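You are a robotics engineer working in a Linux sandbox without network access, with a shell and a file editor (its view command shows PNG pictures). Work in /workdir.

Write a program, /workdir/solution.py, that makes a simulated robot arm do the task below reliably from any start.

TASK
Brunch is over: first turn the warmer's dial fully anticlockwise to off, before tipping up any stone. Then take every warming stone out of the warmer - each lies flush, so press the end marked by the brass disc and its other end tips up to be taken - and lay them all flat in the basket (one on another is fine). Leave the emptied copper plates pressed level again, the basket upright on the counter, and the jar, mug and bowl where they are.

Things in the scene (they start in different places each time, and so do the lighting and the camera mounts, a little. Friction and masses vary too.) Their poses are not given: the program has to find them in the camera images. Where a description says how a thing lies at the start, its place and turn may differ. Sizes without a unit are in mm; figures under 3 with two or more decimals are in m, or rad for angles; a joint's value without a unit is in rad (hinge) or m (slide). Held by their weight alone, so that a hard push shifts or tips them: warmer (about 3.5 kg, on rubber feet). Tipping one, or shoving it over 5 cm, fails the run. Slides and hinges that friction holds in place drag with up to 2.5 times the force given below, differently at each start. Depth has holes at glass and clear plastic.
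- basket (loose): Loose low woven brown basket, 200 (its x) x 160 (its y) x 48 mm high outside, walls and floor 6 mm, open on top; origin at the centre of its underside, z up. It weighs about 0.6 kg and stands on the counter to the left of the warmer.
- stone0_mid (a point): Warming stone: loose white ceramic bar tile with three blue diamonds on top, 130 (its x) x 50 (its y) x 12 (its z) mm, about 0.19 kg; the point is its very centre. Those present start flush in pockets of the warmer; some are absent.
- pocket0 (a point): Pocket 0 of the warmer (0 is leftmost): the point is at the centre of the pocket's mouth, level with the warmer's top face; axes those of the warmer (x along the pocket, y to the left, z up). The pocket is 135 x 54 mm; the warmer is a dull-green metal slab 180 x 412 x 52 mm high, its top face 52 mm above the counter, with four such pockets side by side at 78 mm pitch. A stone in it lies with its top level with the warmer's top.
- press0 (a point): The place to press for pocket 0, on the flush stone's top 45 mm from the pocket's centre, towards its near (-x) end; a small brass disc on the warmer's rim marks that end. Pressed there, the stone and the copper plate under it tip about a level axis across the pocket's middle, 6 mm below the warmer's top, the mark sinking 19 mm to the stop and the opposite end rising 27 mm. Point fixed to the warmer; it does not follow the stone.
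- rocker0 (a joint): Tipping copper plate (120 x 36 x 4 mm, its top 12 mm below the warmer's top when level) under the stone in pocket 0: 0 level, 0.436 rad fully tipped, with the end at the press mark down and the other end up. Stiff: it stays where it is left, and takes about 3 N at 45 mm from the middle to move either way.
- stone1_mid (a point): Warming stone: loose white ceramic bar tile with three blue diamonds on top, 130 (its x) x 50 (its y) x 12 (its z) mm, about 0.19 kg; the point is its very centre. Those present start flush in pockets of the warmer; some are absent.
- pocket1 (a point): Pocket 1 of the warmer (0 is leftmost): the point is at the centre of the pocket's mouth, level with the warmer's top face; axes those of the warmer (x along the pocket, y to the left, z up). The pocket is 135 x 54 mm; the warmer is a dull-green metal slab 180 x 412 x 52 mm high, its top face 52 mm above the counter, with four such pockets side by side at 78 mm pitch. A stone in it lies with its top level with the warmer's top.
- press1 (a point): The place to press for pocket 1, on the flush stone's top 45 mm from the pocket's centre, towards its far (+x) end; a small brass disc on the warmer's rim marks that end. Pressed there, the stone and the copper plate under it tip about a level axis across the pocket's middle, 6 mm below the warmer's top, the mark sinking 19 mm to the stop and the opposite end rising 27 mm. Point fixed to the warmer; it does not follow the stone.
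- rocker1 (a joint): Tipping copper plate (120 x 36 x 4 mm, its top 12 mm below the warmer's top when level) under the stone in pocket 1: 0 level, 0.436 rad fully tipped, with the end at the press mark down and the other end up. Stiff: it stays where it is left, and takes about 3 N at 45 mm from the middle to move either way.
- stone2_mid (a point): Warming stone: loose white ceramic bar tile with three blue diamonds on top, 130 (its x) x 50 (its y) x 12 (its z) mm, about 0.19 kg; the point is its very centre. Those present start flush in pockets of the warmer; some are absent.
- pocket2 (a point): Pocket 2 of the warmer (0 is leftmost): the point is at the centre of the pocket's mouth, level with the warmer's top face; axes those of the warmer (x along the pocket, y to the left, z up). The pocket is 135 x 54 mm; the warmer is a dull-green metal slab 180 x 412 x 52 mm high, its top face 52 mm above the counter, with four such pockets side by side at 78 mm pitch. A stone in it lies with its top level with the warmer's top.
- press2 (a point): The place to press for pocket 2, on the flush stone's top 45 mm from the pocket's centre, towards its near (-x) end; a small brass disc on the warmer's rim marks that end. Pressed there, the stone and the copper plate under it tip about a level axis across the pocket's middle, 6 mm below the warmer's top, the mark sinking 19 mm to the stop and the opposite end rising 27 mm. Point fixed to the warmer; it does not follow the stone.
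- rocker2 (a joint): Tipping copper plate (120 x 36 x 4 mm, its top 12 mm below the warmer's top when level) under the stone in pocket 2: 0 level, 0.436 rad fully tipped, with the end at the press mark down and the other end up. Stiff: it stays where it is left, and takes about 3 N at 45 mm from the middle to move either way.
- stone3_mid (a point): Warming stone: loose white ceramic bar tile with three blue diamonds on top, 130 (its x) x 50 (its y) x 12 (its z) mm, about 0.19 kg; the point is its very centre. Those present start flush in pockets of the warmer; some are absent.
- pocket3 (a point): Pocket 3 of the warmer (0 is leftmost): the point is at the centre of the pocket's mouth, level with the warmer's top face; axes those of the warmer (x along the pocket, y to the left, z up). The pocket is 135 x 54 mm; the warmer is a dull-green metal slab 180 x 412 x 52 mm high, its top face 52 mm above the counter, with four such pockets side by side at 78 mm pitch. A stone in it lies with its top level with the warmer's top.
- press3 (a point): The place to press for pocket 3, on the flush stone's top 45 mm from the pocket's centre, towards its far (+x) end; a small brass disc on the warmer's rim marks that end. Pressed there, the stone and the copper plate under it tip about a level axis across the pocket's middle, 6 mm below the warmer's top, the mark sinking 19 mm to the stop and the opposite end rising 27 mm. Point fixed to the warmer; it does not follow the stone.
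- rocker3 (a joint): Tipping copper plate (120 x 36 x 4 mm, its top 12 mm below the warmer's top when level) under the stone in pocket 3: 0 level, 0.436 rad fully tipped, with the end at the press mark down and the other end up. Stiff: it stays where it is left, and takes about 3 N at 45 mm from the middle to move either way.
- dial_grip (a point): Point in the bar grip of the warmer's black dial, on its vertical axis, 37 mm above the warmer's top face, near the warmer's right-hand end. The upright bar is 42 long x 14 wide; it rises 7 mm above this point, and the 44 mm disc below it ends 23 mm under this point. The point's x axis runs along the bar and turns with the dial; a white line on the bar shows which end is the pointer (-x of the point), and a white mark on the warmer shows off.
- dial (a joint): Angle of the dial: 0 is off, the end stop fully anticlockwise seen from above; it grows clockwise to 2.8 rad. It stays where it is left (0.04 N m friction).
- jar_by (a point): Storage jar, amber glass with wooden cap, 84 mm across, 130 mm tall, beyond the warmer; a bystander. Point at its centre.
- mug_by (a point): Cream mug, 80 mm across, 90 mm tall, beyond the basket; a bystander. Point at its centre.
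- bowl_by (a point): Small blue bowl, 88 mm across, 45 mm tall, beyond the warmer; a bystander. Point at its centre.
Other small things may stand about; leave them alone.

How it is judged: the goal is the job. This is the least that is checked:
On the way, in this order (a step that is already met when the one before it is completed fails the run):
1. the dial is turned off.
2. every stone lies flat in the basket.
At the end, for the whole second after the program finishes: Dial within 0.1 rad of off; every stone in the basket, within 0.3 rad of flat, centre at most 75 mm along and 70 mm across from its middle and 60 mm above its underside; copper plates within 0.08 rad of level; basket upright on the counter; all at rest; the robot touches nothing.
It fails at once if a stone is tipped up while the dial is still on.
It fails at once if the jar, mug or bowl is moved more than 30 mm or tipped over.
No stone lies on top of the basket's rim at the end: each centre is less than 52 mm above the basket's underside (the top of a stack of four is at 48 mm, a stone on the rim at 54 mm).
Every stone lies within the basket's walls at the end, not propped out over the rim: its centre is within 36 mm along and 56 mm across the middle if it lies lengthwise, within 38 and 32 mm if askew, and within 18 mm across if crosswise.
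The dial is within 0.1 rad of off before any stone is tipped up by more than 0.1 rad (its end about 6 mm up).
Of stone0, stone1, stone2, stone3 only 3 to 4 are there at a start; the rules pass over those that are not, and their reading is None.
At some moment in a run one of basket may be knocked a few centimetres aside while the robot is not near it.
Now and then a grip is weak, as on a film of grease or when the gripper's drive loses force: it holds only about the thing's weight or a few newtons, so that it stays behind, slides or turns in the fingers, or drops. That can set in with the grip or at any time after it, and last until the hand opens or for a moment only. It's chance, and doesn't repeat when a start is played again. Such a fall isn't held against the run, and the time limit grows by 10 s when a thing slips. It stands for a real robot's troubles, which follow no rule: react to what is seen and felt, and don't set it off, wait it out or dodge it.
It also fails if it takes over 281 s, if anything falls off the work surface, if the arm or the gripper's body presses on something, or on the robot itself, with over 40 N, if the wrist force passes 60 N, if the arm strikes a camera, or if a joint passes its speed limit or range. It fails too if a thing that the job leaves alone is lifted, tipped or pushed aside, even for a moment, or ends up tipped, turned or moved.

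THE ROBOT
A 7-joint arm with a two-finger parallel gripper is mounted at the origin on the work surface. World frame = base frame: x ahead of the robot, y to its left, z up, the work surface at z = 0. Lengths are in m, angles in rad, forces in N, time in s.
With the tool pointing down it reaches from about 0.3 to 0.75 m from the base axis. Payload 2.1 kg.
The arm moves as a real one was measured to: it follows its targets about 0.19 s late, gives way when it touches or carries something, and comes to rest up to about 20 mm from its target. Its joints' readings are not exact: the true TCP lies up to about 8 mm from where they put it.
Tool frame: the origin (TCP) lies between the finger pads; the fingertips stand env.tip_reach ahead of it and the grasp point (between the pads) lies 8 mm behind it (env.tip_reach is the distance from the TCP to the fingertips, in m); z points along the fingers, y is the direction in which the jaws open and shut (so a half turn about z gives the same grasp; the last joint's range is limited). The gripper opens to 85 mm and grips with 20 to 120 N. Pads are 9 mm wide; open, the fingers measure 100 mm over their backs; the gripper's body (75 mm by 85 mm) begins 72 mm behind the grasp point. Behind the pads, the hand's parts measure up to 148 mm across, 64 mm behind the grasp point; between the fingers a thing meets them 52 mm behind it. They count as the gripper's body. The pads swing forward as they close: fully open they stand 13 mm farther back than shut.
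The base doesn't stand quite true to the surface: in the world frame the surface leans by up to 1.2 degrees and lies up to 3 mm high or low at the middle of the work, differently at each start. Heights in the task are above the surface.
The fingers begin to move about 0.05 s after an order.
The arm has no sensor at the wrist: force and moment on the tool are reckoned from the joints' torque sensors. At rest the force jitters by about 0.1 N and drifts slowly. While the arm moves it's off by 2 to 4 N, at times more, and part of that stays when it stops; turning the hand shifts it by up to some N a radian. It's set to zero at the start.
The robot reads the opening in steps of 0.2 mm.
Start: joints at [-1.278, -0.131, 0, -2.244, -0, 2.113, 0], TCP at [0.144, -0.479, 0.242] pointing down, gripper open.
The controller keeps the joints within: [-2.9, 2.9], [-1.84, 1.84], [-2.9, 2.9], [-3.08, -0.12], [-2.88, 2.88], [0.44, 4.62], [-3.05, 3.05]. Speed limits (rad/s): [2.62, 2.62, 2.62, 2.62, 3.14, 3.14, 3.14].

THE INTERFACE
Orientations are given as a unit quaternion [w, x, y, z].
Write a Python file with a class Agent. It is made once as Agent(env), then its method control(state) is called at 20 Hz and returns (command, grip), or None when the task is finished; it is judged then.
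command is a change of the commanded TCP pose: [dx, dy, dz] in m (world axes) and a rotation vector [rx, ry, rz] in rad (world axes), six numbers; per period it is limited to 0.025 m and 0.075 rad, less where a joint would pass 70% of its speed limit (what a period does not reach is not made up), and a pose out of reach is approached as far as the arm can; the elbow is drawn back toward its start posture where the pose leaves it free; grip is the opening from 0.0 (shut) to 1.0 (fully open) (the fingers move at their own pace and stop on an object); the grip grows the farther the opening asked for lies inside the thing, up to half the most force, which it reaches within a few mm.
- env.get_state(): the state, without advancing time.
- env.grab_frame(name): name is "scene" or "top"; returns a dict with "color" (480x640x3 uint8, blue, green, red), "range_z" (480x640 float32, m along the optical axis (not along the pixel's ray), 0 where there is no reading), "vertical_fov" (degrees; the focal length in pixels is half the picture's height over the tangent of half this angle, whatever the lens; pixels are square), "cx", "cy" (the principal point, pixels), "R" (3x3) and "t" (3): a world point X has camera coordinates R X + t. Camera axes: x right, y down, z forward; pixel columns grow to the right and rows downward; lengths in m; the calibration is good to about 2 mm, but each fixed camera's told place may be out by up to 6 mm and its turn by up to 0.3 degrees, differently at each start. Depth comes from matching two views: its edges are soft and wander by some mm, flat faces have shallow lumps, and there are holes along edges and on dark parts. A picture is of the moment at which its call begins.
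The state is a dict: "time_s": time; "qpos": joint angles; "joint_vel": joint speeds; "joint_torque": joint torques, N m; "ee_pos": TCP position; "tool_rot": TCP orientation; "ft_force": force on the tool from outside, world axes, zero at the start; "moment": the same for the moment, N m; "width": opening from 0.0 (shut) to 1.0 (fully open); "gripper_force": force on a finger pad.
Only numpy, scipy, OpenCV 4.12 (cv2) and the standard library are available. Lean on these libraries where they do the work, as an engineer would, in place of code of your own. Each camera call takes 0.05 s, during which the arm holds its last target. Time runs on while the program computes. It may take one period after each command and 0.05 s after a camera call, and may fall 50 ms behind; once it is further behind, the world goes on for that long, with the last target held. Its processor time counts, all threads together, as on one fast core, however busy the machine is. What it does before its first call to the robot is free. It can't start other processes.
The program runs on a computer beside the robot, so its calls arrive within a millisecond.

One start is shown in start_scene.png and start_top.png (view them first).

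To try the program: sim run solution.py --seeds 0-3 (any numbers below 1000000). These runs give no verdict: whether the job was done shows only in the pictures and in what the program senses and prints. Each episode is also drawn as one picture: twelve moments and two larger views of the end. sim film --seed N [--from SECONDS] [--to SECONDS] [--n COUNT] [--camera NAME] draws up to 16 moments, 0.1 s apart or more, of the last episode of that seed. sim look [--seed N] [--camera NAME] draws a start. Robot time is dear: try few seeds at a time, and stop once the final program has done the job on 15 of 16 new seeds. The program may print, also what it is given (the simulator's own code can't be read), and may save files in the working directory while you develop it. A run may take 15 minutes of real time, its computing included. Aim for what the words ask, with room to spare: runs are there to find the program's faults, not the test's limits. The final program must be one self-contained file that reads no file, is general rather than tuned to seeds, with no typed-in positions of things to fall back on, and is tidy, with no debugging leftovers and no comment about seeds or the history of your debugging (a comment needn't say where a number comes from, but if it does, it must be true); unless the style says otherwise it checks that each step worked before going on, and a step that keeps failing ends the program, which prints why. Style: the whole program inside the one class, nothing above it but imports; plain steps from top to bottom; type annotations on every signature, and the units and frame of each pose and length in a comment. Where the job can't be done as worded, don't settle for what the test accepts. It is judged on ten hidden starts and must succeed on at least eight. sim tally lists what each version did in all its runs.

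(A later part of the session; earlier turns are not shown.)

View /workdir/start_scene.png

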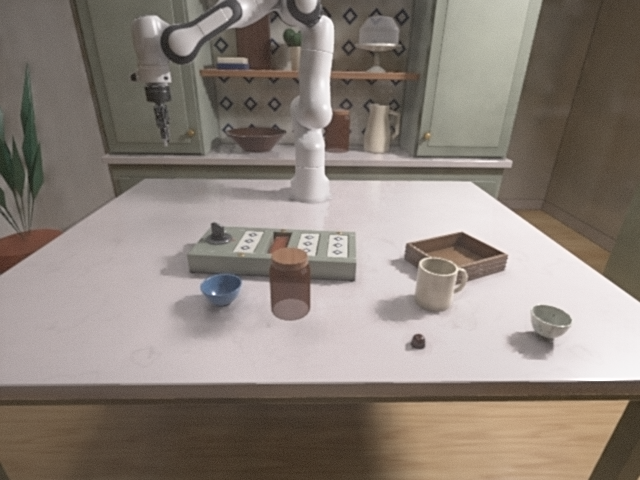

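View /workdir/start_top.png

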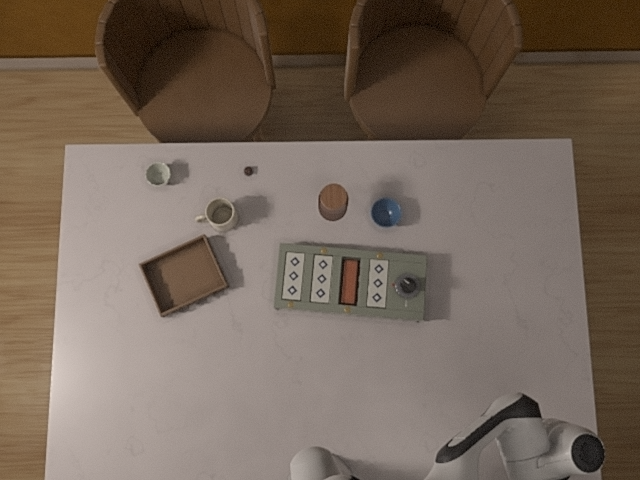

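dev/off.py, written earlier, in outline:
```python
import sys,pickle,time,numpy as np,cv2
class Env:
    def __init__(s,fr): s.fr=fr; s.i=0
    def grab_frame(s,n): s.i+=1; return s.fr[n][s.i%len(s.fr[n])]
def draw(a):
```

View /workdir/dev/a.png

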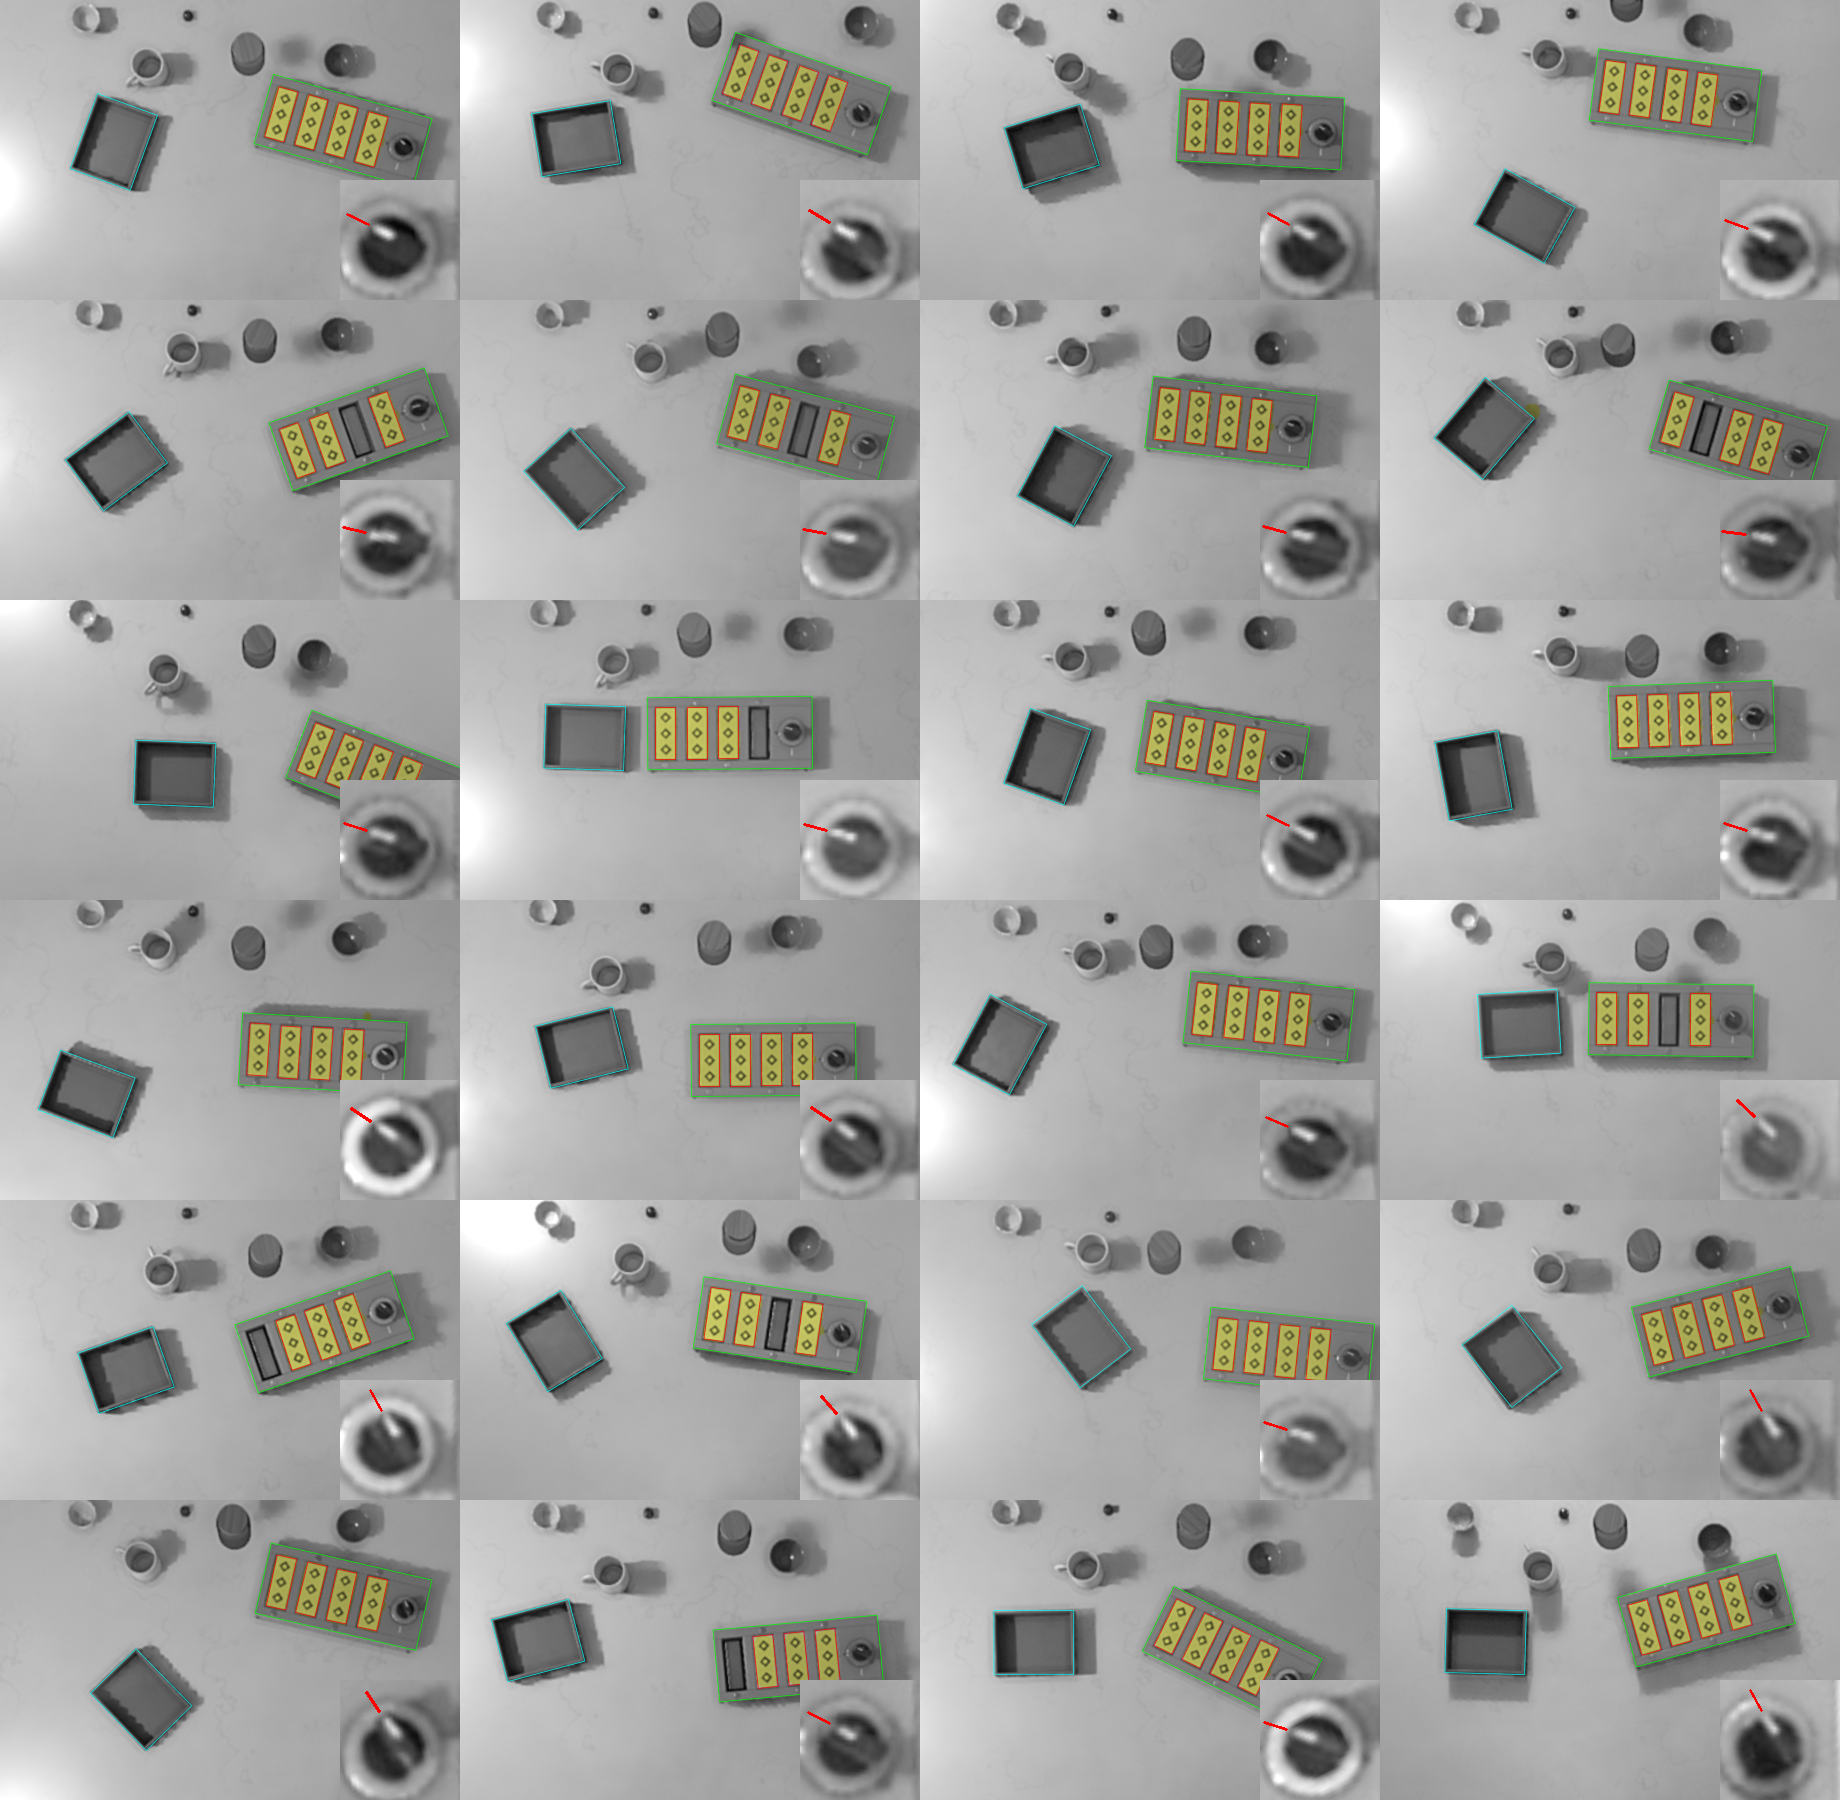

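```bash
cd /workdir/dev; cat > t2.py <<'E'
from off import *
import glob
ims=[]
for p in ['f_136537.pkl','f_366675.pkl']:
    st,fr=pickle.load(open(p,'rb')); a=Agent(Env(fr)); a.state=st
    try: a.survey()
    except Exception as e: pass
    ims.append(np.clip(np.hstack([a.height*2500,a.brightness*170,a.redness*400+50,(a.redness>.28)*255,a.brown_clutter*255]),0,255).astype('u1'))
cv2.imwrite('a.png',np.vstack(ims))
for p in sorted(glob.glob('f_*.pkl')):
    st,fr=pickle.load(open(p,'rb')); a=Agent(Env(fr)); a.state=st
    try: a.survey()
    except Exception as e: continue
    m=a.inside(a.basket,a.BASKET_HALF-.004); ring=a.inside(a.basket,a.BASKET_HALF+.05)&~a.inside(a.basket,a.BASKET_HALF+.022)&~a.clutter&~a.inside(a.warmer,a.WARMER_HALF+.01)
    _,r,P=a.glance('scene'); k=(a.beyond(a.basket,a.BASKET_HALF,P[...,:2])<0)&(P[...,2]>.015)&(P[...,2]<.05)
    print(p,np.percentile(a.redness[m],[2,20,50]),np.percentile(a.redness[ring],[50,99.5]),'scene',np.percentile(r[k],[20,50]))
E
python3 t2.py
```

View /workdir/dev/a.png

```text
f_124923.pkl [0.243 0.326 0.375] [-0.003  0.023] scene [0.284 0.681]
f_125758.pkl [0.28  0.324 0.375] [-0.003  0.022] scene [0.149 0.198]
f_131522.pkl [0.315 0.44  0.461] [0.004 0.048] scene [0.217 0.372]
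f_140779.pkl [0.266 0.35  0.383] [-0.001  0.017] scene [0.244 0.317]
f_171513.pkl [0.262 0.326 0.38 ] [-0.004  0.019] scene [0.255 0.293]
f_197874.pkl [0.178 0.255 0.336] [-0.003  0.033] scene [0.27  0.304]
f_220251.pkl [0.322 0.464 0.492] [-0.     0.023] scene [0.27  0.414]
f_222088.pkl [0.262 0.383 0.422] [-0.001  0.041] scene [0.259 0.289]
f_239881.pkl [0.31  0.402 0.428] [0.002 0.026] scene [0.335 0.373]
f_294211.pkl [0.228 0.29  0.337] [-0.001  0.03 ] scene [0.25  0.281]
f_324474.pkl [0.254 0.34  0.376] [-0.002  0.025] scene [0.238 0.403]
f_368129.pkl [0.294 0.403 0.437] [-0.004  0.034] scene [0.257 0.314]
f_38333.pkl [0.242 0.377 0.423] [-0.002  0.032] scene [0.214 0.308]
f_414592.pkl [0.264 0.331 0.359] [-0.005  0.028] scene [0.22  0.267]
f_426994.pkl [0.199 0.257 0.311] [-0.005  0.03 ] scene [0.233 0.604]
f_446896.pkl [0.134 0.247 0.299] [-0.003  0.035] scene [0.283 0.48 ]
f_451470.pkl [0.288 0.434 0.459] [-0.     0.024] scene [0.195 0.239]
f_463497.pkl [0.257 0.334 0.386] [-0.001  0.015] scene [0.293 0.386]
f_467628.pkl [0.156 0.262 0.315] [0.002 0.03 ] scene [0.327 0.491]
f_488065.pkl [0.169 0.269 0.348] [-0.001  0.027] scene [0.231 0.268]
f_520043.pkl [0.193 0.325 0.381] [0.    0.018] scene [0.181 0.32 ]
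f_648037.pkl [0.265 0.345 0.391] [-0.006  0.038] scene [0.204 0.266]
```

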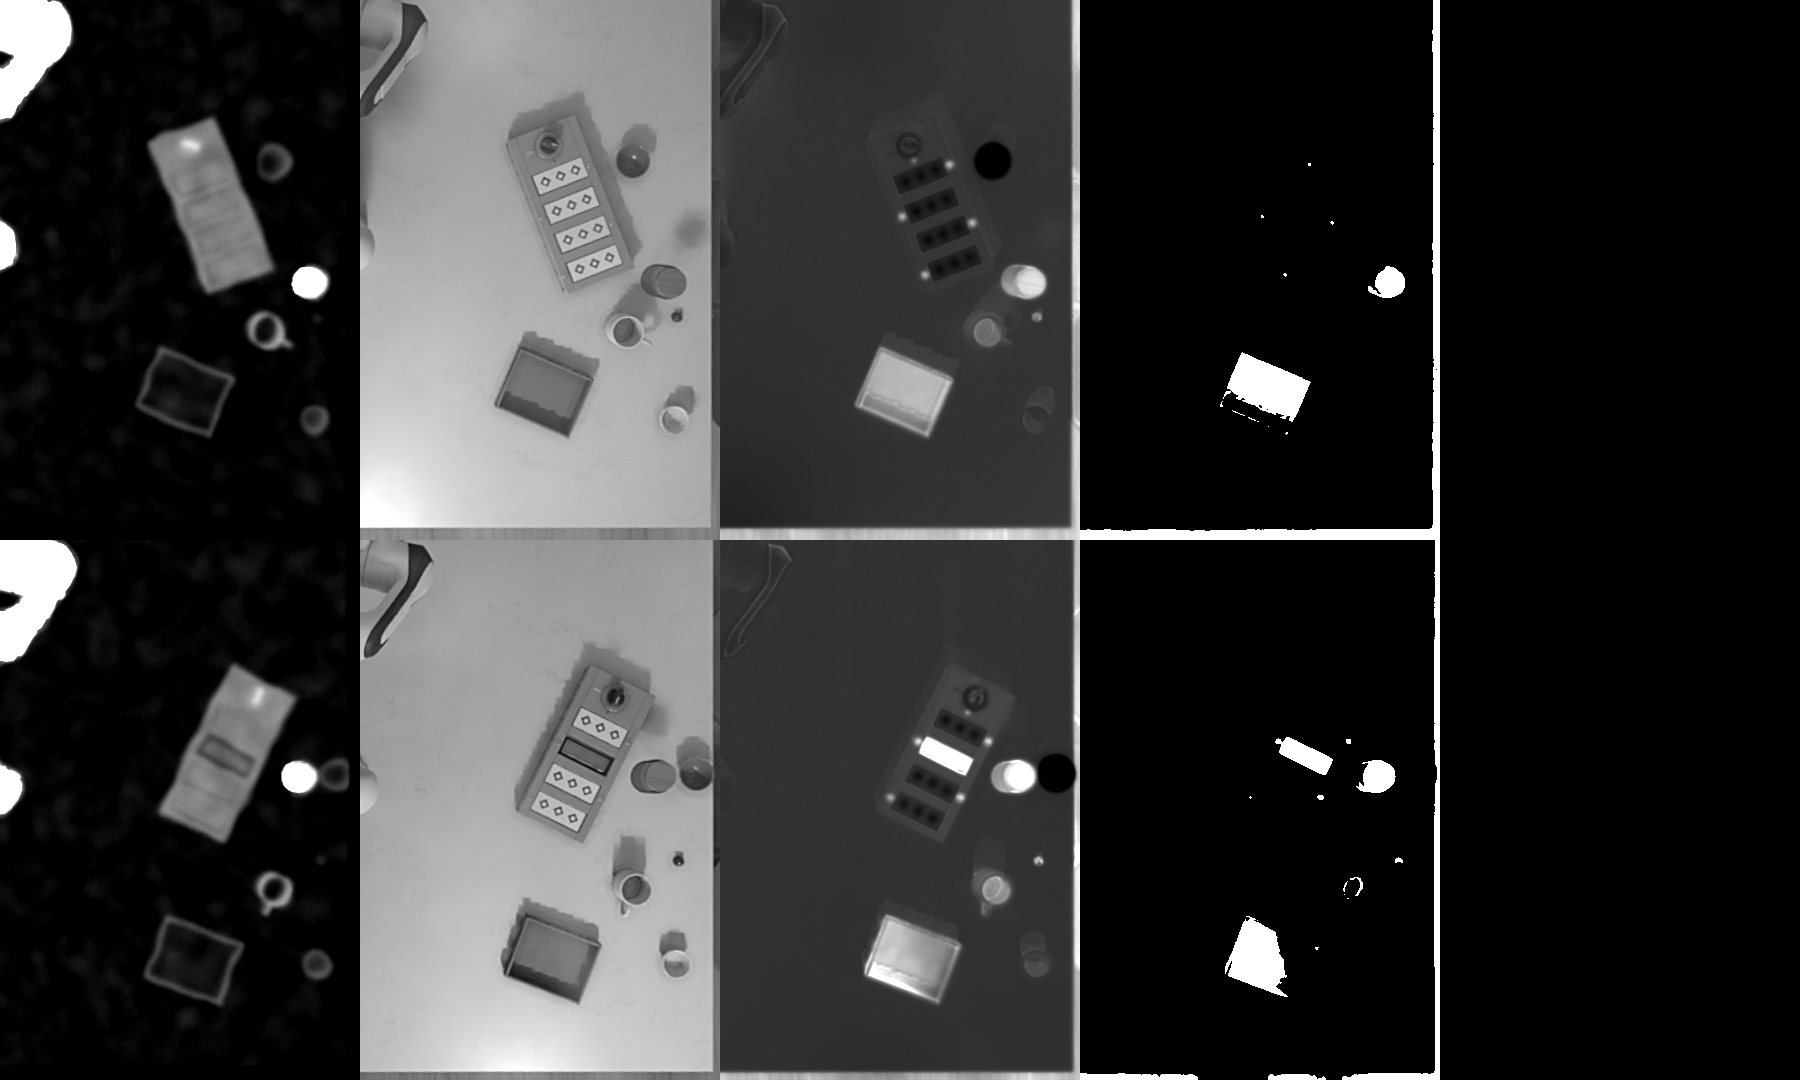

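```bash
cd /workdir && cat -n solution.py | sed -n 1,480p
```

```bash
cd /workdir && cat -n solution.py | sed -n 480,1000p
```

```bash
cd /workdir/dev && cat t.py t2.py relook.py off.py ed.py wrap.py; ls
```

```text
     1	from collections import deque
     2	from collections.abc import Callable, Generator
     3	from operator import itemgetter
     4	from typing import Any, NamedTuple
     5	
     6	import cv2
     7	import numpy as np
     8	from scipy.spatial.transform import Rotation
     9	
    10	
    11	class Agent:
    12	    """Turns the warmer off, stacks its stones in the basket and levels the copper plates.
    13	
    14	    Lengths are in m, angles in rad, forces in N and times in s throughout.
    15	    Counter frame: the world frame as the top camera sees it, levelled so that z is the height above the counter.
    16	    Every position, place, pose and direction is in this frame unless its comment names another.
    17	    Place: [x, y, yaw] of the warmer or basket. Their own frames have the origin on the counter under their middle.
    18	    Pose: [x, y, z, roll, pitch, yaw] of the hand, at the point where the shut fingertips are. With the three angles
    19	    at zero it points down with its x axis along x; pitch raises that axis. The hand frame has the tool's axes.
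    20	    Each step is a generator that yields one command per control period.
    21	    """
    22	
    23	    Step = Generator[tuple[np.ndarray, float], None, Any]
    24	
    25	    class Setback(Exception):
    26	        """A step did not work, but may be tried again."""
    27	
    28	    class Stone(NamedTuple):
    29	        centre: np.ndarray  # m, counter frame
    30	        yaw: float  # rad, counter frame, of the long axis
    31	        pitch: float  # rad, rise along that axis
    32	        roll: float  # rad, rise to the left of that axis
    33	        whole: bool  # nothing lies across it
    34	
    35	    # Stones (m).
    36	    STONE_LENGTH, STONE_WIDTH, STONE_THICK = 0.130, 0.050, 0.012
    37	    DIAMOND_PITCH = 0.040
    38	    # Warmer (m, warmer frame; TIP_ANGLE in rad).
    39	    WARMER_HALF = np.array([0.090, 0.206])
    40	    WARMER_TOP = 0.052
    41	    POCKET_Y = (0.160, 0.082, 0.004, -0.074)
    42	    MARKED_END = (-1, 1, -1, 1)  # sign of x at each pocket's brass disc
    43	    DISC_X, PRESS_X, GRASP_X = 0.0785, 0.045, 0.027
    44	    FEEL_Y = -0.165  # where its top and near side are touched, well clear of the stones
    45	    TIP_ANGLE = 0.436
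    46	    DIAL_XY = np.array([0.0, -0.155])
    47	    DIAL_TOP, DIAL_BAR = 0.096, 0.014
    48	    # Basket (m, basket frame).
    49	    BASKET_HALF = np.array([0.100, 0.080])
    50	    BASKET_TOP, BASKET_WALL = 0.048, 0.006
    51	    # Hand (m).
    52	    FULL_OPENING, PICK_OPENING, RELEASE_OPENING = 0.085, 0.070, 0.062
    53	    PAD_HALF_WIDTH, FINGER_THICK = 0.0045, 0.0075
    54	    PAD_GIVE = 0.003  # the jaws read this much less than the width of what they squeeze hard
    55	    TRAVEL_HEIGHT = 0.180  # even a stone that dangles from the pads clears the warmer and the basket
    56	    DOWN = np.array([0.0, 0.0, -1.0])
    57	    PERIOD = 0.05  # s
    58	    # Plan view: the top picture resampled on a level plane, columns along x and rows along y (m, counter frame).
    59	    PLAN_CORNER = np.array([0.05, -0.60])
    60	    PLAN_SIZE = (360, 540)  # columns, rows
    61	    PLAN_HEIGHT, CELL = 0.052, 0.0025
    62	    PATCH = 31  # cells from the middle of a stone template to its side
    63	
    64	    def __init__(self, env: Any) -> None:
    65	        self.env = env
    66	        self.steps = self.do_job()
    67	        self.state: dict[str, Any] = {}
    68	        self.attempt = 0  # how often the present step has failed
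    69	        # Calibration.
    70	        self.level = Rotation.identity()  # turns counter axes into world axes
    71	        self.counter_origin = np.zeros(3)  # m, world frame
    72	        self.hand_error = np.zeros(3)  # m, counter frame: where the joints put the hand less where it is
    73	        self.top_slope = 0.0  # felt rise of the warmer's top per length toward its left end
    74	        self.basket_error = np.zeros(2)  # m, counter frame: where stones come to lie less where they were aimed
    75	        # The hand.
    76	        self.target = np.zeros(6)  # m and rad, counter frame: the pose last asked for
    77	        self.recent_targets: deque[np.ndarray] = deque(maxlen=5)  # spans the arm's lag
    78	        self.trim = np.zeros(6)  # m and rad, counter axes: commanded on top of the target, to overcome sticking
    79	        self.opening = self.FULL_OPENING  # m, asked of the jaws
    80	        self.park = np.zeros(3)  # m, counter frame: where the fingertips start, out of the cameras' way
    81	        self.held_centre = np.zeros(3)  # m, hand frame: the centre of the stone in the jaws
    82	        self.held_pitch = 0.0  # rad: its pitch against the hand's x axis
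    83	        # The plan view and its layers.
    84	        columns, rows = np.meshgrid(np.arange(self.PLAN_SIZE[0]), np.arange(self.PLAN_SIZE[1]))
    85	        self.grid = np.dstack([columns, rows]) * self.CELL + self.PLAN_CORNER  # m, counter frame: xy of each cell
    86	        self.eye = np.zeros(3)  # m, counter frame: the top camera
    87	        self.height = self.lumps = np.zeros(rows.shape, np.float32)  # m above the counter; its lasting error
    88	        self.brightness = self.redness = self.greenness = np.zeros(rows.shape, np.float32)
    89	        self.clutter = self.brown_clutter = np.zeros(rows.shape, bool)  # cells that show things to leave alone
    90	        self.stone_mask = np.zeros(rows.shape, np.uint8)
    91	        self.shapes, self.templates = self.make_stone_templates()
    92	        # What was last seen.
    93	        self.last_redness: dict[str, np.ndarray] = {}  # of each camera's own picture
    94	        self.warmer = self.basket = np.zeros(3)  # m and rad, counter frame: places
    95	        self.bystanders = np.zeros((0, 3))  # m, counter frame: points on top of the things to leave alone
    96	        self.stones: list[Agent.Stone] = []
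    97	        self.stone_count = 0
    98	
    99	    def control(self, state: dict[str, Any]) -> tuple[np.ndarray, float] | None:
   100	        self.state = state
   101	        try:
   102	            return next(self.steps, None)
   103	        except RuntimeError as reason:
   104	            print(f"Stopped at {state['time_s']:.0f} s: {reason}")
   105	            return None
   106	
   107	    # ---------------------------------------------------------------- The job
   108	
   109	    def do_job(self) -> Step:
   110	        self.survey()
   111	        yield from self.insist("feeling for the warmer", self.feel_for_warmer)
   112	        yield from self.insist("turning the dial off", self.turn_dial_off, tries=4)
   113	        yield from self.insist("feeling the warmer's slope", self.feel_slope)
   114	        plates_level = False
   115	        for _ in range(12):
   116	            if self.stones_to_move():
   117	                plates_level = False
   118	                yield from self.insist("moving a stone", self.move_stone, tries=7)
   119	            elif abs(self.read_dial()) > 0.3:  # a falling stone can turn it
   120	                yield from self.insist("turning the dial off", self.turn_dial_off)
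   121	            elif not plates_level:
   122	                yield from self.insist("levelling the plates", self.level_plates)
   123	                plates_level = True
   124	            elif self.stones_in_basket() < self.stone_count - 0.6:
   125	                raise RuntimeError("a stone is neither in the basket nor to be seen elsewhere")
   126	            else:
   127	                print(f"Done at {self.state['time_s']:.0f} s")
   128	                return
   129	        raise RuntimeError("the stones do not stay flat in the basket")
   130	
   131	    def insist(self, name: str, step: Callable[[], Step], tries: int = 3) -> Step:
   132	        """Does a step; after a setback, backs off, looks again and has another try."""
   133	        last_reason = ""
   134	        for attempt in range(tries):
   135	            self.attempt = attempt
   136	            try:
   137	                yield from step()
   138	                return
   139	            except self.Setback as reason:
   140	                print(f"Setback at {self.state['time_s']:.0f} s in {name}: {reason}")
   141	                last_reason = str(reason)
   142	            yield from self.back_off()
   143	        raise RuntimeError(f"{name} failed {tries} times, the last because {last_reason}")
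   144	
   145	    def back_off(self) -> Step:
   146	        """Lets go, rises clear and takes a fresh look."""
   147	        try:
   148	            yield from self.set_jaws(min(self.jaw_gap() + 0.012, self.FULL_OPENING))
   149	            yield from self.step_back_and_look()
   150	        except self.Setback as reason:
   151	            raise RuntimeError(f"the arm could not back off: {reason}") from reason
   152	
   153	    def feel_for_warmer(self) -> Step:
   154	        """Touches the top, near side and right end by the dial, to tie the arm's readings to the top camera."""
   155	        self.opening = 0.0
   156	        gap, low, high = 0.030, self.WARMER_TOP - 0.008, self.WARMER_TOP + 0.030  # m: run-up and heights
   157	        near, right = -self.WARMER_HALF + [-self.PAD_HALF_WIDTH, -self.FINGER_THICK]  # m, warmer frame, at contact
   158	        yaw = self.handy_yaw(self.warmer[2], self.on_warmer(0.0, right, 0.0))
   159	        probes = (  # m, warmer frame: the fingertips at contact, and the direction of approach
   160	            (np.array([-0.064, self.FEEL_Y, self.WARMER_TOP]), self.DOWN),
   161	            (np.array([near, self.FEEL_Y, low]), np.array([1.0, 0.0, 0.0])),
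   162	            (np.array([-0.060, right, low]), np.array([0.0, 1.0, 0.0])),
   163	        )
   164	        for contact, inward in probes:
   165	            start = self.on_warmer(*(contact - gap * inward))  # m, counter frame
   166	            direction = (self.on_warmer(*contact) - start) / gap
   167	            yield from self.travel(self.pose([*start[:2], max(start[2], high)], yaw), high)
   168	            yield from self.move(self.pose(start, yaw))
   169	            yield from self.settle(0.004, 0.002 if inward[2] == 0 else 0.008)
   170	            if not (yield from self.feel(direction, 2 * gap)):
   171	                raise self.Setback("the fingers met nothing")
   172	            error = (self.tip() - self.on_warmer(*contact)) @ direction  # m along the direction
   173	            yield from self.move(self.pose(self.tip() - 0.016 * direction, yaw))
   174	            self.correct_hand(error * direction)
   175	
   176	    def feel_slope(self) -> Step:
   177	        """Touches the top between the two left pockets, to refine the counter's slope along the warmer."""
   178	        self.opening = 0.0
   179	        y = (self.POCKET_Y[0] + self.POCKET_Y[1]) / 2  # m, warmer frame
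   180	        above = self.on_warmer(0.0, y, self.WARMER_TOP + 0.016)  # m, counter frame
   181	        yield from self.travel(self.pose(above, self.handy_yaw(self.warmer[2], above)))
   182	        yield from self.settle(0.003)
   183	        if not (yield from self.feel(self.DOWN, 0.036)):
   184	            raise self.Setback("the fingers met nothing")
   185	        self.top_slope = (self.tip()[2] - self.WARMER_TOP) / (y - self.FEEL_Y)
   186	        yield from self.rise(self.WARMER_TOP + 0.020)
   187	
   188	    def turn_dial_off(self) -> Step:
   189	        """Grips the bar, turns it anticlockwise until it leans on the end stop, and looks to make sure."""
   190	        grip = self.on_warmer(*self.DIAL_XY, self.DIAL_TOP - 0.020)  # m, counter frame
   191	        above = grip + [0.0, 0.0, 0.035]  # m, counter frame
   192	        bearing = np.arctan2(grip[1], grip[0])  # rad; the last joint reads this less the hand's yaw
   193	        off_yaw = bearing + 2.7 - (bearing - self.warmer[2] + 2.7) % np.pi  # rad; leaves that joint the most room
   194	        start_yaw = max(off_yaw - self.read_dial(), bearing - 2.85)  # rad; closing squares up a bar that is askew
   195	        self.opening = 0.050
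   196	        yield from self.travel(self.pose(above, start_yaw), above[2])
   197	        yield from self.settle(0.002)
   198	        if (yield from self.feel(self.DOWN, self.tip()[2] - grip[2] - 0.003, speed=0.04)):
   199	            raise self.Setback("a finger landed on the dial")
   200	        yield from self.move(self.pose(grip, start_yaw))
   201	        yield from self.settle(0.002, 0.004)
   202	        yield from self.set_jaws(0.0)
   203	        if not self.grips(self.DIAL_BAR, 0.003):
   204	            raise self.Setback("the jaws did not close firmly on the bar")
   205	        yield from self.move(self.pose(grip, off_yaw + 0.16), pace=0.7)  # the pads and the wrist take up the excess
   206	        yield from self.hold(0.5)
   207	        at_stop = self.grips(self.DIAL_BAR, 0.001) and self.hand_yaw() > off_yaw + 0.03
   208	        yield from self.set_jaws(0.050)
   209	        yield from self.step_back_and_look()
   210	        if not at_stop:
   211	            raise self.Setback("the bar did not reach the stop square in the jaws")
   212	        if abs(self.read_dial()) > 0.3:
   213	            raise self.Setback("the pointer is not at the off mark")
   214	
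   215	    def move_stone(self) -> Step:
   216	        """Takes one stone to the basket, then looks to see that it lies well there."""
   217	        waiting = self.stones_to_move()
   218	        if not waiting:
   219	            return
   220	        stone = waiting[0]
   221	        pocket = self.pocket_of(stone)
   222	        if pocket is None:
   223	            yield from self.pick_up_stray(stone)
   224	            if np.linalg.norm(stone.centre[:2] - self.basket[:2]) < 0.19:  # it may have hidden part of the pile
   225	                yield from self.step_back_and_look()
   226	        else:
   227	            yield from self.tip_up(pocket)
   228	            yield from self.pick_from_pocket(pocket)
   229	        aim = yield from self.lay_in_basket()  # m, counter frame
   230	        basket_before = self.basket
   231	        yield from self.step_back_and_look()
   232	        if len(self.stones_to_move()) >= len(waiting):
   233	            raise self.Setback("the stone does not lie flat in the basket")
   234	        if np.linalg.norm(self.basket[:2] - basket_before[:2]) < 0.004:
   235	            for laid in self.stones:
   236	                miss = laid.centre - aim  # m, counter axes
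   237	                if np.hypot(*miss[:2]) < 0.016 and abs(miss[2]) < 0.006:
   238	                    self.basket_error = self.basket_error + 0.6 * miss[:2]
   239	
   240	    def tip_up(self, pocket: int) -> Step:
   241	        """Presses the stone's marked end down to the stop."""
   242	        sunk = yield from self.press(pocket, self.MARKED_END[pocket] * self.PRESS_X, 0.012)  # m
   243	        if sunk < 0.014:
< truncated lines 244-277 >
...re, stone.yaw, stone.pitch)).apply([1.0, 0.0, 0.0])
   278	        across = np.array([-np.sin(stone.yaw), np.cos(stone.yaw), 0.0])
   279	        options = []
   280	        for along in (0.0, 0.015, -0.015, 0.030, -0.030, 0.045, -0.045):  # m from the stone's middle
   281	            grip = stone.centre + along * axis - [0.0, 0.0, self.STONE_THICK / 2]  # m, counter frame
   282	            if self.bystander_room(grip, stone.yaw) > 0.0:
   283	                for opening in (0.082, 0.072, 0.064):  # m
   284	                    if max(self.obstacle(grip, side * across, opening) for side in (-1, 1)) < 0.006:
   285	                        options.append((abs(along) + 1.2 * (0.082 - opening), grip, opening))
   286	        if not options or self.attempt == 4:
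   287	            yield from self.drag_clear(stone, across)
   288	            raise self.Setback("the stone had to be dragged clear to make room for the hand")
   289	        _, grip, opening = sorted(options, key=itemgetter(0))[min(self.attempt // 2, len(options) - 1)]
   290	        nearness = 1 - np.linalg.norm(grip[:2] - self.basket[:2]) / np.linalg.norm(self.warmer[:2] - self.basket[:2])
   291	        error = np.array([*self.basket_error, 0.0]) * max(nearness, 0.0)  # m, counter axes
   292	        yaw = self.handy_yaw(stone.yaw, grip)
   293	        yield from self.pick_up(grip - error, yaw, stone.pitch * np.cos(yaw - stone.yaw), stone.centre - error, opening)
   294	
   295	    def drag_clear(self, stone: Stone, across: np.ndarray) -> Step:
   296	        """Presses on a stone and draws it about 30 mm from a bystander, or else from its more crowded side."""
   297	        sides = [(self.obstacle(stone.centre, side * across, 0.082), -side * across) for side in (-1, 1)]
   298	        direction = max(sides, key=itemgetter(0))[1]
   299	        if self.bystander_room(stone.centre, stone.yaw) <= 0.0:
   300	            offsets = stone.centre[:2] - self.bystanders[:, :2]  # m, counter axes
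   301	            nearest = offsets[np.argmin(np.linalg.norm(offsets, axis=1))]
   302	            direction = np.array([*nearest, 0.0]) / np.linalg.norm(nearest)
   303	        self.opening = 0.0
   304	        above = stone.centre + [0.0, 0.0, 0.035]  # m, counter frame
   305	        yaw = self.handy_yaw(np.arctan2(direction[1], direction[0]), above)  # the hand is thinnest along its x
   306	        yield from self.travel(self.pose(above, yaw))
   307	        yield from self.settle(0.003)
   308	        if (yield from self.feel(self.DOWN, 0.045, force=6.0)):
   309	            yield from self.move(self.target + [*(0.036 * direction), 0.0, 0.0, 0.0], pace=0.08)
   310	            yield from self.ease_off()
   311	
   312	    def pick_up(self, grip: np.ndarray, yaw: float, pitch: float, centre: np.ndarray, opening: float) -> Step:
   313	        """Grips a stone, the fingertips at grip, and lifts it (grip and centre: m, counter frame; opening: m)."""
   314	        lean = float(np.clip(pitch / 2, -0.25, 0.25))  # rad; the rest of the pitch is taken out at the basket
   315	        ahead = self.rotation(self.pose(grip, yaw, lean)).apply([0.0, 0.0, 1.0])
   316	        goal = grip + self.pad_retreat(self.STONE_WIDTH) * ahead  # m, counter frame
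   317	        swing = self.pad_retreat(opening) - self.pad_retreat(self.STONE_WIDTH)  # m the tips advance on closing
   318	        self.opening = opening
   319	        yield from self.travel(self.pose(goal + [0.0, 0.0, 0.028], yaw, lean), goal[2] + 0.035)
   320	        yield from self.settle(0.0025)
   321	        if (yield from self.feel(self.DOWN, self.tip()[2] - goal[2] + swing + 0.002, speed=0.03)):
   322	            if self.tip()[2] + swing > goal[2] + 0.0075:
   323	                raise self.Setback("a finger landed on the stone or on something beside it")
   324	            yield from self.move(self.pose([*goal[:2], self.tip()[2] + swing + 0.003], yaw, lean))
   325	        else:
   326	            yield from self.move(self.pose(goal, yaw, lean))
   327	            yield from self.settle(0.003, 0.002)
   328	        yield from self.set_jaws(0.0)
   329	        if not self.grips(self.STONE_WIDTH, 0.0025):
   330	            raise self.Setback(f"the jaws did not close firmly on the stone, {self.jaw_gap() * 1000:.0f} mm apart")
   331	        self.held_centre = self.hand_rotation().inv().apply(centre - self.tip()) * [1, 0, 1]  # the jaws centre it
   332	        self.held_pitch = pitch - lean
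   333	        yield from self.rise(self.TRAVEL_HEIGHT, pace=0.5)
   334	        self.check_held()
   335	
   336	    def lay_in_basket(self) -> Step:
   337	        """Carries the held stone over and sets it down, if neither it nor the basket has shifted; returns the aim."""
   338	        for _ in range(3):
   339	            aim, yaw = self.choose_spot()  # m and rad, counter frame
   340	            goal = self.pose_to_lay(aim - [*self.basket_error, 0.0], yaw)  # m and rad, counter frame
   341	            yield from self.travel(self.pose([*goal[:2], self.TRAVEL_HEIGHT], goal[5], goal[4]))
   342	            yield from self.check_not_hanging()
   343	            if self.basket_has_moved():
   344	                print(f"The basket has moved by {self.state['time_s']:.0f} s")
   345	            else:
   346	                yield from self.settle(0.005, 0.020)
   347	                if not (yield from self.feel(self.DOWN, self.tip()[2] - goal[2] - 0.035, speed=0.07, force=9.0)):
   348	                    self.check_held()
   349	                    yield from self.feel(self.DOWN, self.tip()[2] - goal[2] + 0.008, force=7.0)
   350	                yield from self.ease_off()
   351	                if self.tip()[2] < goal[2] + 0.016:
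   352	                    yield from self.set_jaws(self.RELEASE_OPENING)
   353	                    return aim
   354	                print(f"The stone met something too high up at {self.state['time_s']:.0f} s")
   355	                yield from self.rise(self.TRAVEL_HEIGHT)
   356	                yield from self.check_not_hanging()
   357	            yield from self.step_back_and_look()
   358	        yield from self.lay_on_counter(self.held_pitch)
   359	        raise self.Setback("there was no way down into the basket, so the stone was laid on the counter")
   360	
   361	    def check_not_hanging(self) -> Step:
   362	        """Looks at the held stone; one that hangs too steeply for the basket is put down, to be gripped afresh."""
   363	        yield from self.hold(0.3)
   364	        self.check_held()
   365	        seen_pitch = self.see_held_pitch() - self.hand_pitch()  # rad, against the hand's x axis
   366	        if abs(seen_pitch - self.held_pitch) > 0.28 or abs(self.held_pitch) > 0.35:
   367	            yield from self.lay_on_counter(seen_pitch)
   368	            raise self.Setback(f"the stone hung at {seen_pitch:.2f} rad in the fingers and was laid on the counter")
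   369	
   370	    def pose_to_lay(self, centre: np.ndarray, yaw: float) -> np.ndarray:
   371	        """The pose that holds the stone level at centre (m, counter frame) and yaw, the handier way round."""
   372	        poses = [self.pose(centre, yaw + turns * np.pi, -self.held_pitch) for turns in range(-3, 4)]
   373	        for pose in poses:
   374	            pose[:3] -= self.rotation(pose).apply(self.held_centre)
   375	        return min(poses, key=self.effort)
   376	
   377	    def lay_on_counter(self, held_pitch: float) -> Step:
   378	        """Stands the low end of a stone that hangs in the fingers on free counter, and lays it over about that end."""
   379	        spot = self.free_spot()  # m, counter frame
   380	        low_side = -np.copysign(1.0, held_pitch)  # sign of the hand's x at the stone's low end
   381	        lean = float(np.clip(-held_pitch, -0.35, 0.35))
   382	        yaw = min((self.pose(spot, yaw, lean) for yaw in np.arange(-4.0, 4.0, 0.2)), key=self.effort)[5]
   383	        toward_low = low_side * np.array([np.cos(yaw), np.sin(yaw), 0.0])
   384	        length = self.STONE_LENGTH / 2 + low_side * self.held_centre[0]  # m, from the pads to the low end
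   385	        start = spot + (self.STONE_LENGTH / 2 - length * np.cos(held_pitch + lean)) * toward_low  # m, counter frame
   386	        yield from self.travel(self.pose([*start[:2], self.TRAVEL_HEIGHT], yaw, lean))
   387	        yield from self.hold(0.3)
   388	        self.check_held()
   389	        slope = max(-low_side * self.see_held_pitch(), 0.0)
   390	        rest_force = self.state["ft_force"]
   391	        landed = yield from self.feel(self.DOWN, self.tip()[2] - length * np.sin(slope) - 0.030, speed=0.07, force=7.0)
   392	        if not landed:
   393	            yield from self.feel(self.DOWN, self.tip()[2] - length * np.sin(slope), force=5.0)
   394	        foot = np.array([*start[:2], 0.0]) + length * np.cos(slope) * toward_low  # m, counter frame
   395	        length = np.linalg.norm(self.tip() - foot) - 0.003
   396	        for angle in np.arange(slope, 0.12, -0.025):
   397	            tip = foot - length * (np.cos(angle) * toward_low + np.sin(angle) * self.DOWN)  # m, counter frame
   398	            yield from self.send(self.pose(tip, yaw, lean))
   399	            if np.linalg.norm(self.state["ft_force"] - rest_force) > 20.0:
   400	                break
   401	        yield from self.hold(0.15)
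   402	        yield from self.ease_off()
   403	        yield from self.set_jaws(self.PICK_OPENING)
   404	
   405	    def check_held(self) -> None:
   406	        """The jaws must read a stone's width, squeezed hard or hardly at all, and no more."""
   407	        if abs(self.jaw_gap() - self.STONE_WIDTH + 0.0025) > 0.004:
   408	            raise self.Setback(f"the stone is not in the jaws, which are {self.jaw_gap() * 1000:.0f} mm apart")
   409	
   410	    def grips(self, width: float, tolerance: float) -> bool:
   411	        """Whether the jaws squeeze firmly on something of that width (m)."""
   412	        return abs(self.jaw_gap() + self.PAD_GIVE - width) < tolerance and self.state["gripper_force"] > 20.0
   413	
   414	    def step_back_and_look(self) -> Step:
   415	        """Swings the arm back to where it started, out of the cameras' way, and looks."""
   416	        yield from self.rise(self.WARMER_TOP + 0.030)
   417	        yaw = np.arctan2(self.park[1], self.park[0]) - np.clip(self.state["qpos"][6], -1.0, 0.5)
   418	        yield from self.travel(self.pose(self.park, yaw))
   419	        self.look()
   420	
   421	    # ---------------------------------------------------------------- Deciding
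   422	
   423	    def stones_to_move(self) -> list[Stone]:
   424	        """The stones that do not yet lie well in the basket: strays from the top down, then pockets from the left."""
   425	        order = []
   426	        for stone in self.stones:
   427	            if not self.lies_in_basket(stone) and (stone.whole or stone.centre[2] > 0.015):
   428	                pocket = self.pocket_of(stone)
   429	                order.append((-stone.centre[2] if pocket is None else 1.0 + pocket, stone))
   430	        return [stone for _, stone in sorted(order, key=itemgetter(0))]
   431	
   432	    def pocket_of(self, stone: Stone) -> int | None:
   433	        """The pocket in which a stone sits, flush or tipped."""
   434	        x, y = self.to_local(self.warmer, stone.centre[:2])  # m, warmer frame
   435	        pocket = int(np.argmin(np.abs(np.array(self.POCKET_Y) - y)))
   436	        seated = abs(stone.centre[2] - self.WARMER_TOP + self.STONE_THICK / 2) < 0.008
   437	        lined_up = abs(y - self.POCKET_Y[pocket]) < 0.007 and abs(np.sin(stone.yaw - self.warmer[2])) < 0.1
   438	        return pocket if seated and lined_up and abs(x) < 0.016 else None
   439	
   440	    def lies_in_basket(self, stone: Stone) -> bool:
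   441	        """Whether a stone lies flat within the basket's walls."""
   442	        if not stone.whole:
   443	            within = np.all(np.abs(self.to_local(self.basket, stone.centre[:2])) < self.BASKET_HALF - 0.020)
   444	            return bool(within) and abs(stone.pitch) < 0.35 and stone.centre[2] < 0.044
   445	        on_floor = stone.centre[2] < 0.0155  # too low to be tilted
   446	        flat = on_floor or (abs(stone.pitch) < 0.2 and abs(stone.roll) < 0.26)
   447	        doubt = 0.006 if stone.centre[2] < 0.040 else 0.001  # m; only a high stone can overlap the rim
   448	        return flat and stone.centre[2] < 0.056 and self.wall_room(stone.centre, stone.yaw, 0.0) > -doubt
   449	
   450	    def stones_in_basket(self) -> float:
   451	        """The volume of the pile, in stones."""
   452	        pile = self.inside(self.basket, self.BASKET_HALF) & (self.stone_mask > 0)
   453	        volume = np.sum(self.height[pile] - self.BASKET_WALL) * self.CELL ** 2
   454	        return volume / (self.STONE_LENGTH * self.STONE_WIDTH * self.STONE_THICK)
   455	
   456	    def bystander_room(self, grip: np.ndarray, yaw: float) -> float:
   457	        """Least distance (m) from the open hand, its fingertips at grip (m, counter frame), to a bystander."""
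   458	        place = np.array([*grip[:2], yaw])
   459	        body = self.beyond(place, np.array([0.050, 0.078]), self.bystanders[:, :2])
   460	        fingers = self.beyond(place, np.array([0.025, 0.066]), self.bystanders[:, :2])
   461	        return float(np.min(np.where(self.bystanders[:, 2] > grip[2] + 0.040, body, fingers), initial=1.0))
   462	
   463	    def obstacle(self, grip: np.ndarray, side: np.ndarray, opening: float) -> float:
   464	        """How far (m) above grip (m, counter frame) things stand where the finger on that side comes and closes."""
   465	        finger = grip[:2] + np.outer(opening / 2 + np.array([0.003, 0.008]), side[:2])
   466	        sweep = grip[:2] + np.outer(np.arange(0.015, opening / 2 + 0.013, 0.002), side[:2])
   467	        top = self.sample(self.height, finger, grip[2]).max()
   468	        if np.any(np.abs(self.beyond(self.basket, self.BASKET_HALF, sweep) + 0.003) < 0.006):
   469	            top = max(top, self.BASKET_TOP)
   470	        if np.any(self.beyond(self.warmer, self.WARMER_HALF, sweep) < 0.003):
   471	            top = max(top, self.WARMER_TOP)
   472	        return top - grip[2]
   473	
   474	    def wall_room(self, centre: np.ndarray, yaw: float, finger_span: float) -> float:
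   475	        """Least distance (m) to the walls from a level stone (m, counter frame) and fingers finger_span (m) out."""
   476	        corner = np.array([[self.STONE_LENGTH / 2, self.STONE_WIDTH / 2], [0.040, finger_span]])  # m, stone's frame
   477	        outline = np.concatenate([corner * sign for sign in ([1, 1], [1, -1], [-1, 1], [-1, -1])])
   478	        points = self.to_local(self.basket, self.to_counter(np.array([*centre[:2], yaw]), outline))  # m, basket frame
   479	        return float(np.min(self.BASKET_HALF - self.BASKET_WALL - np.abs(points)))
   480
```

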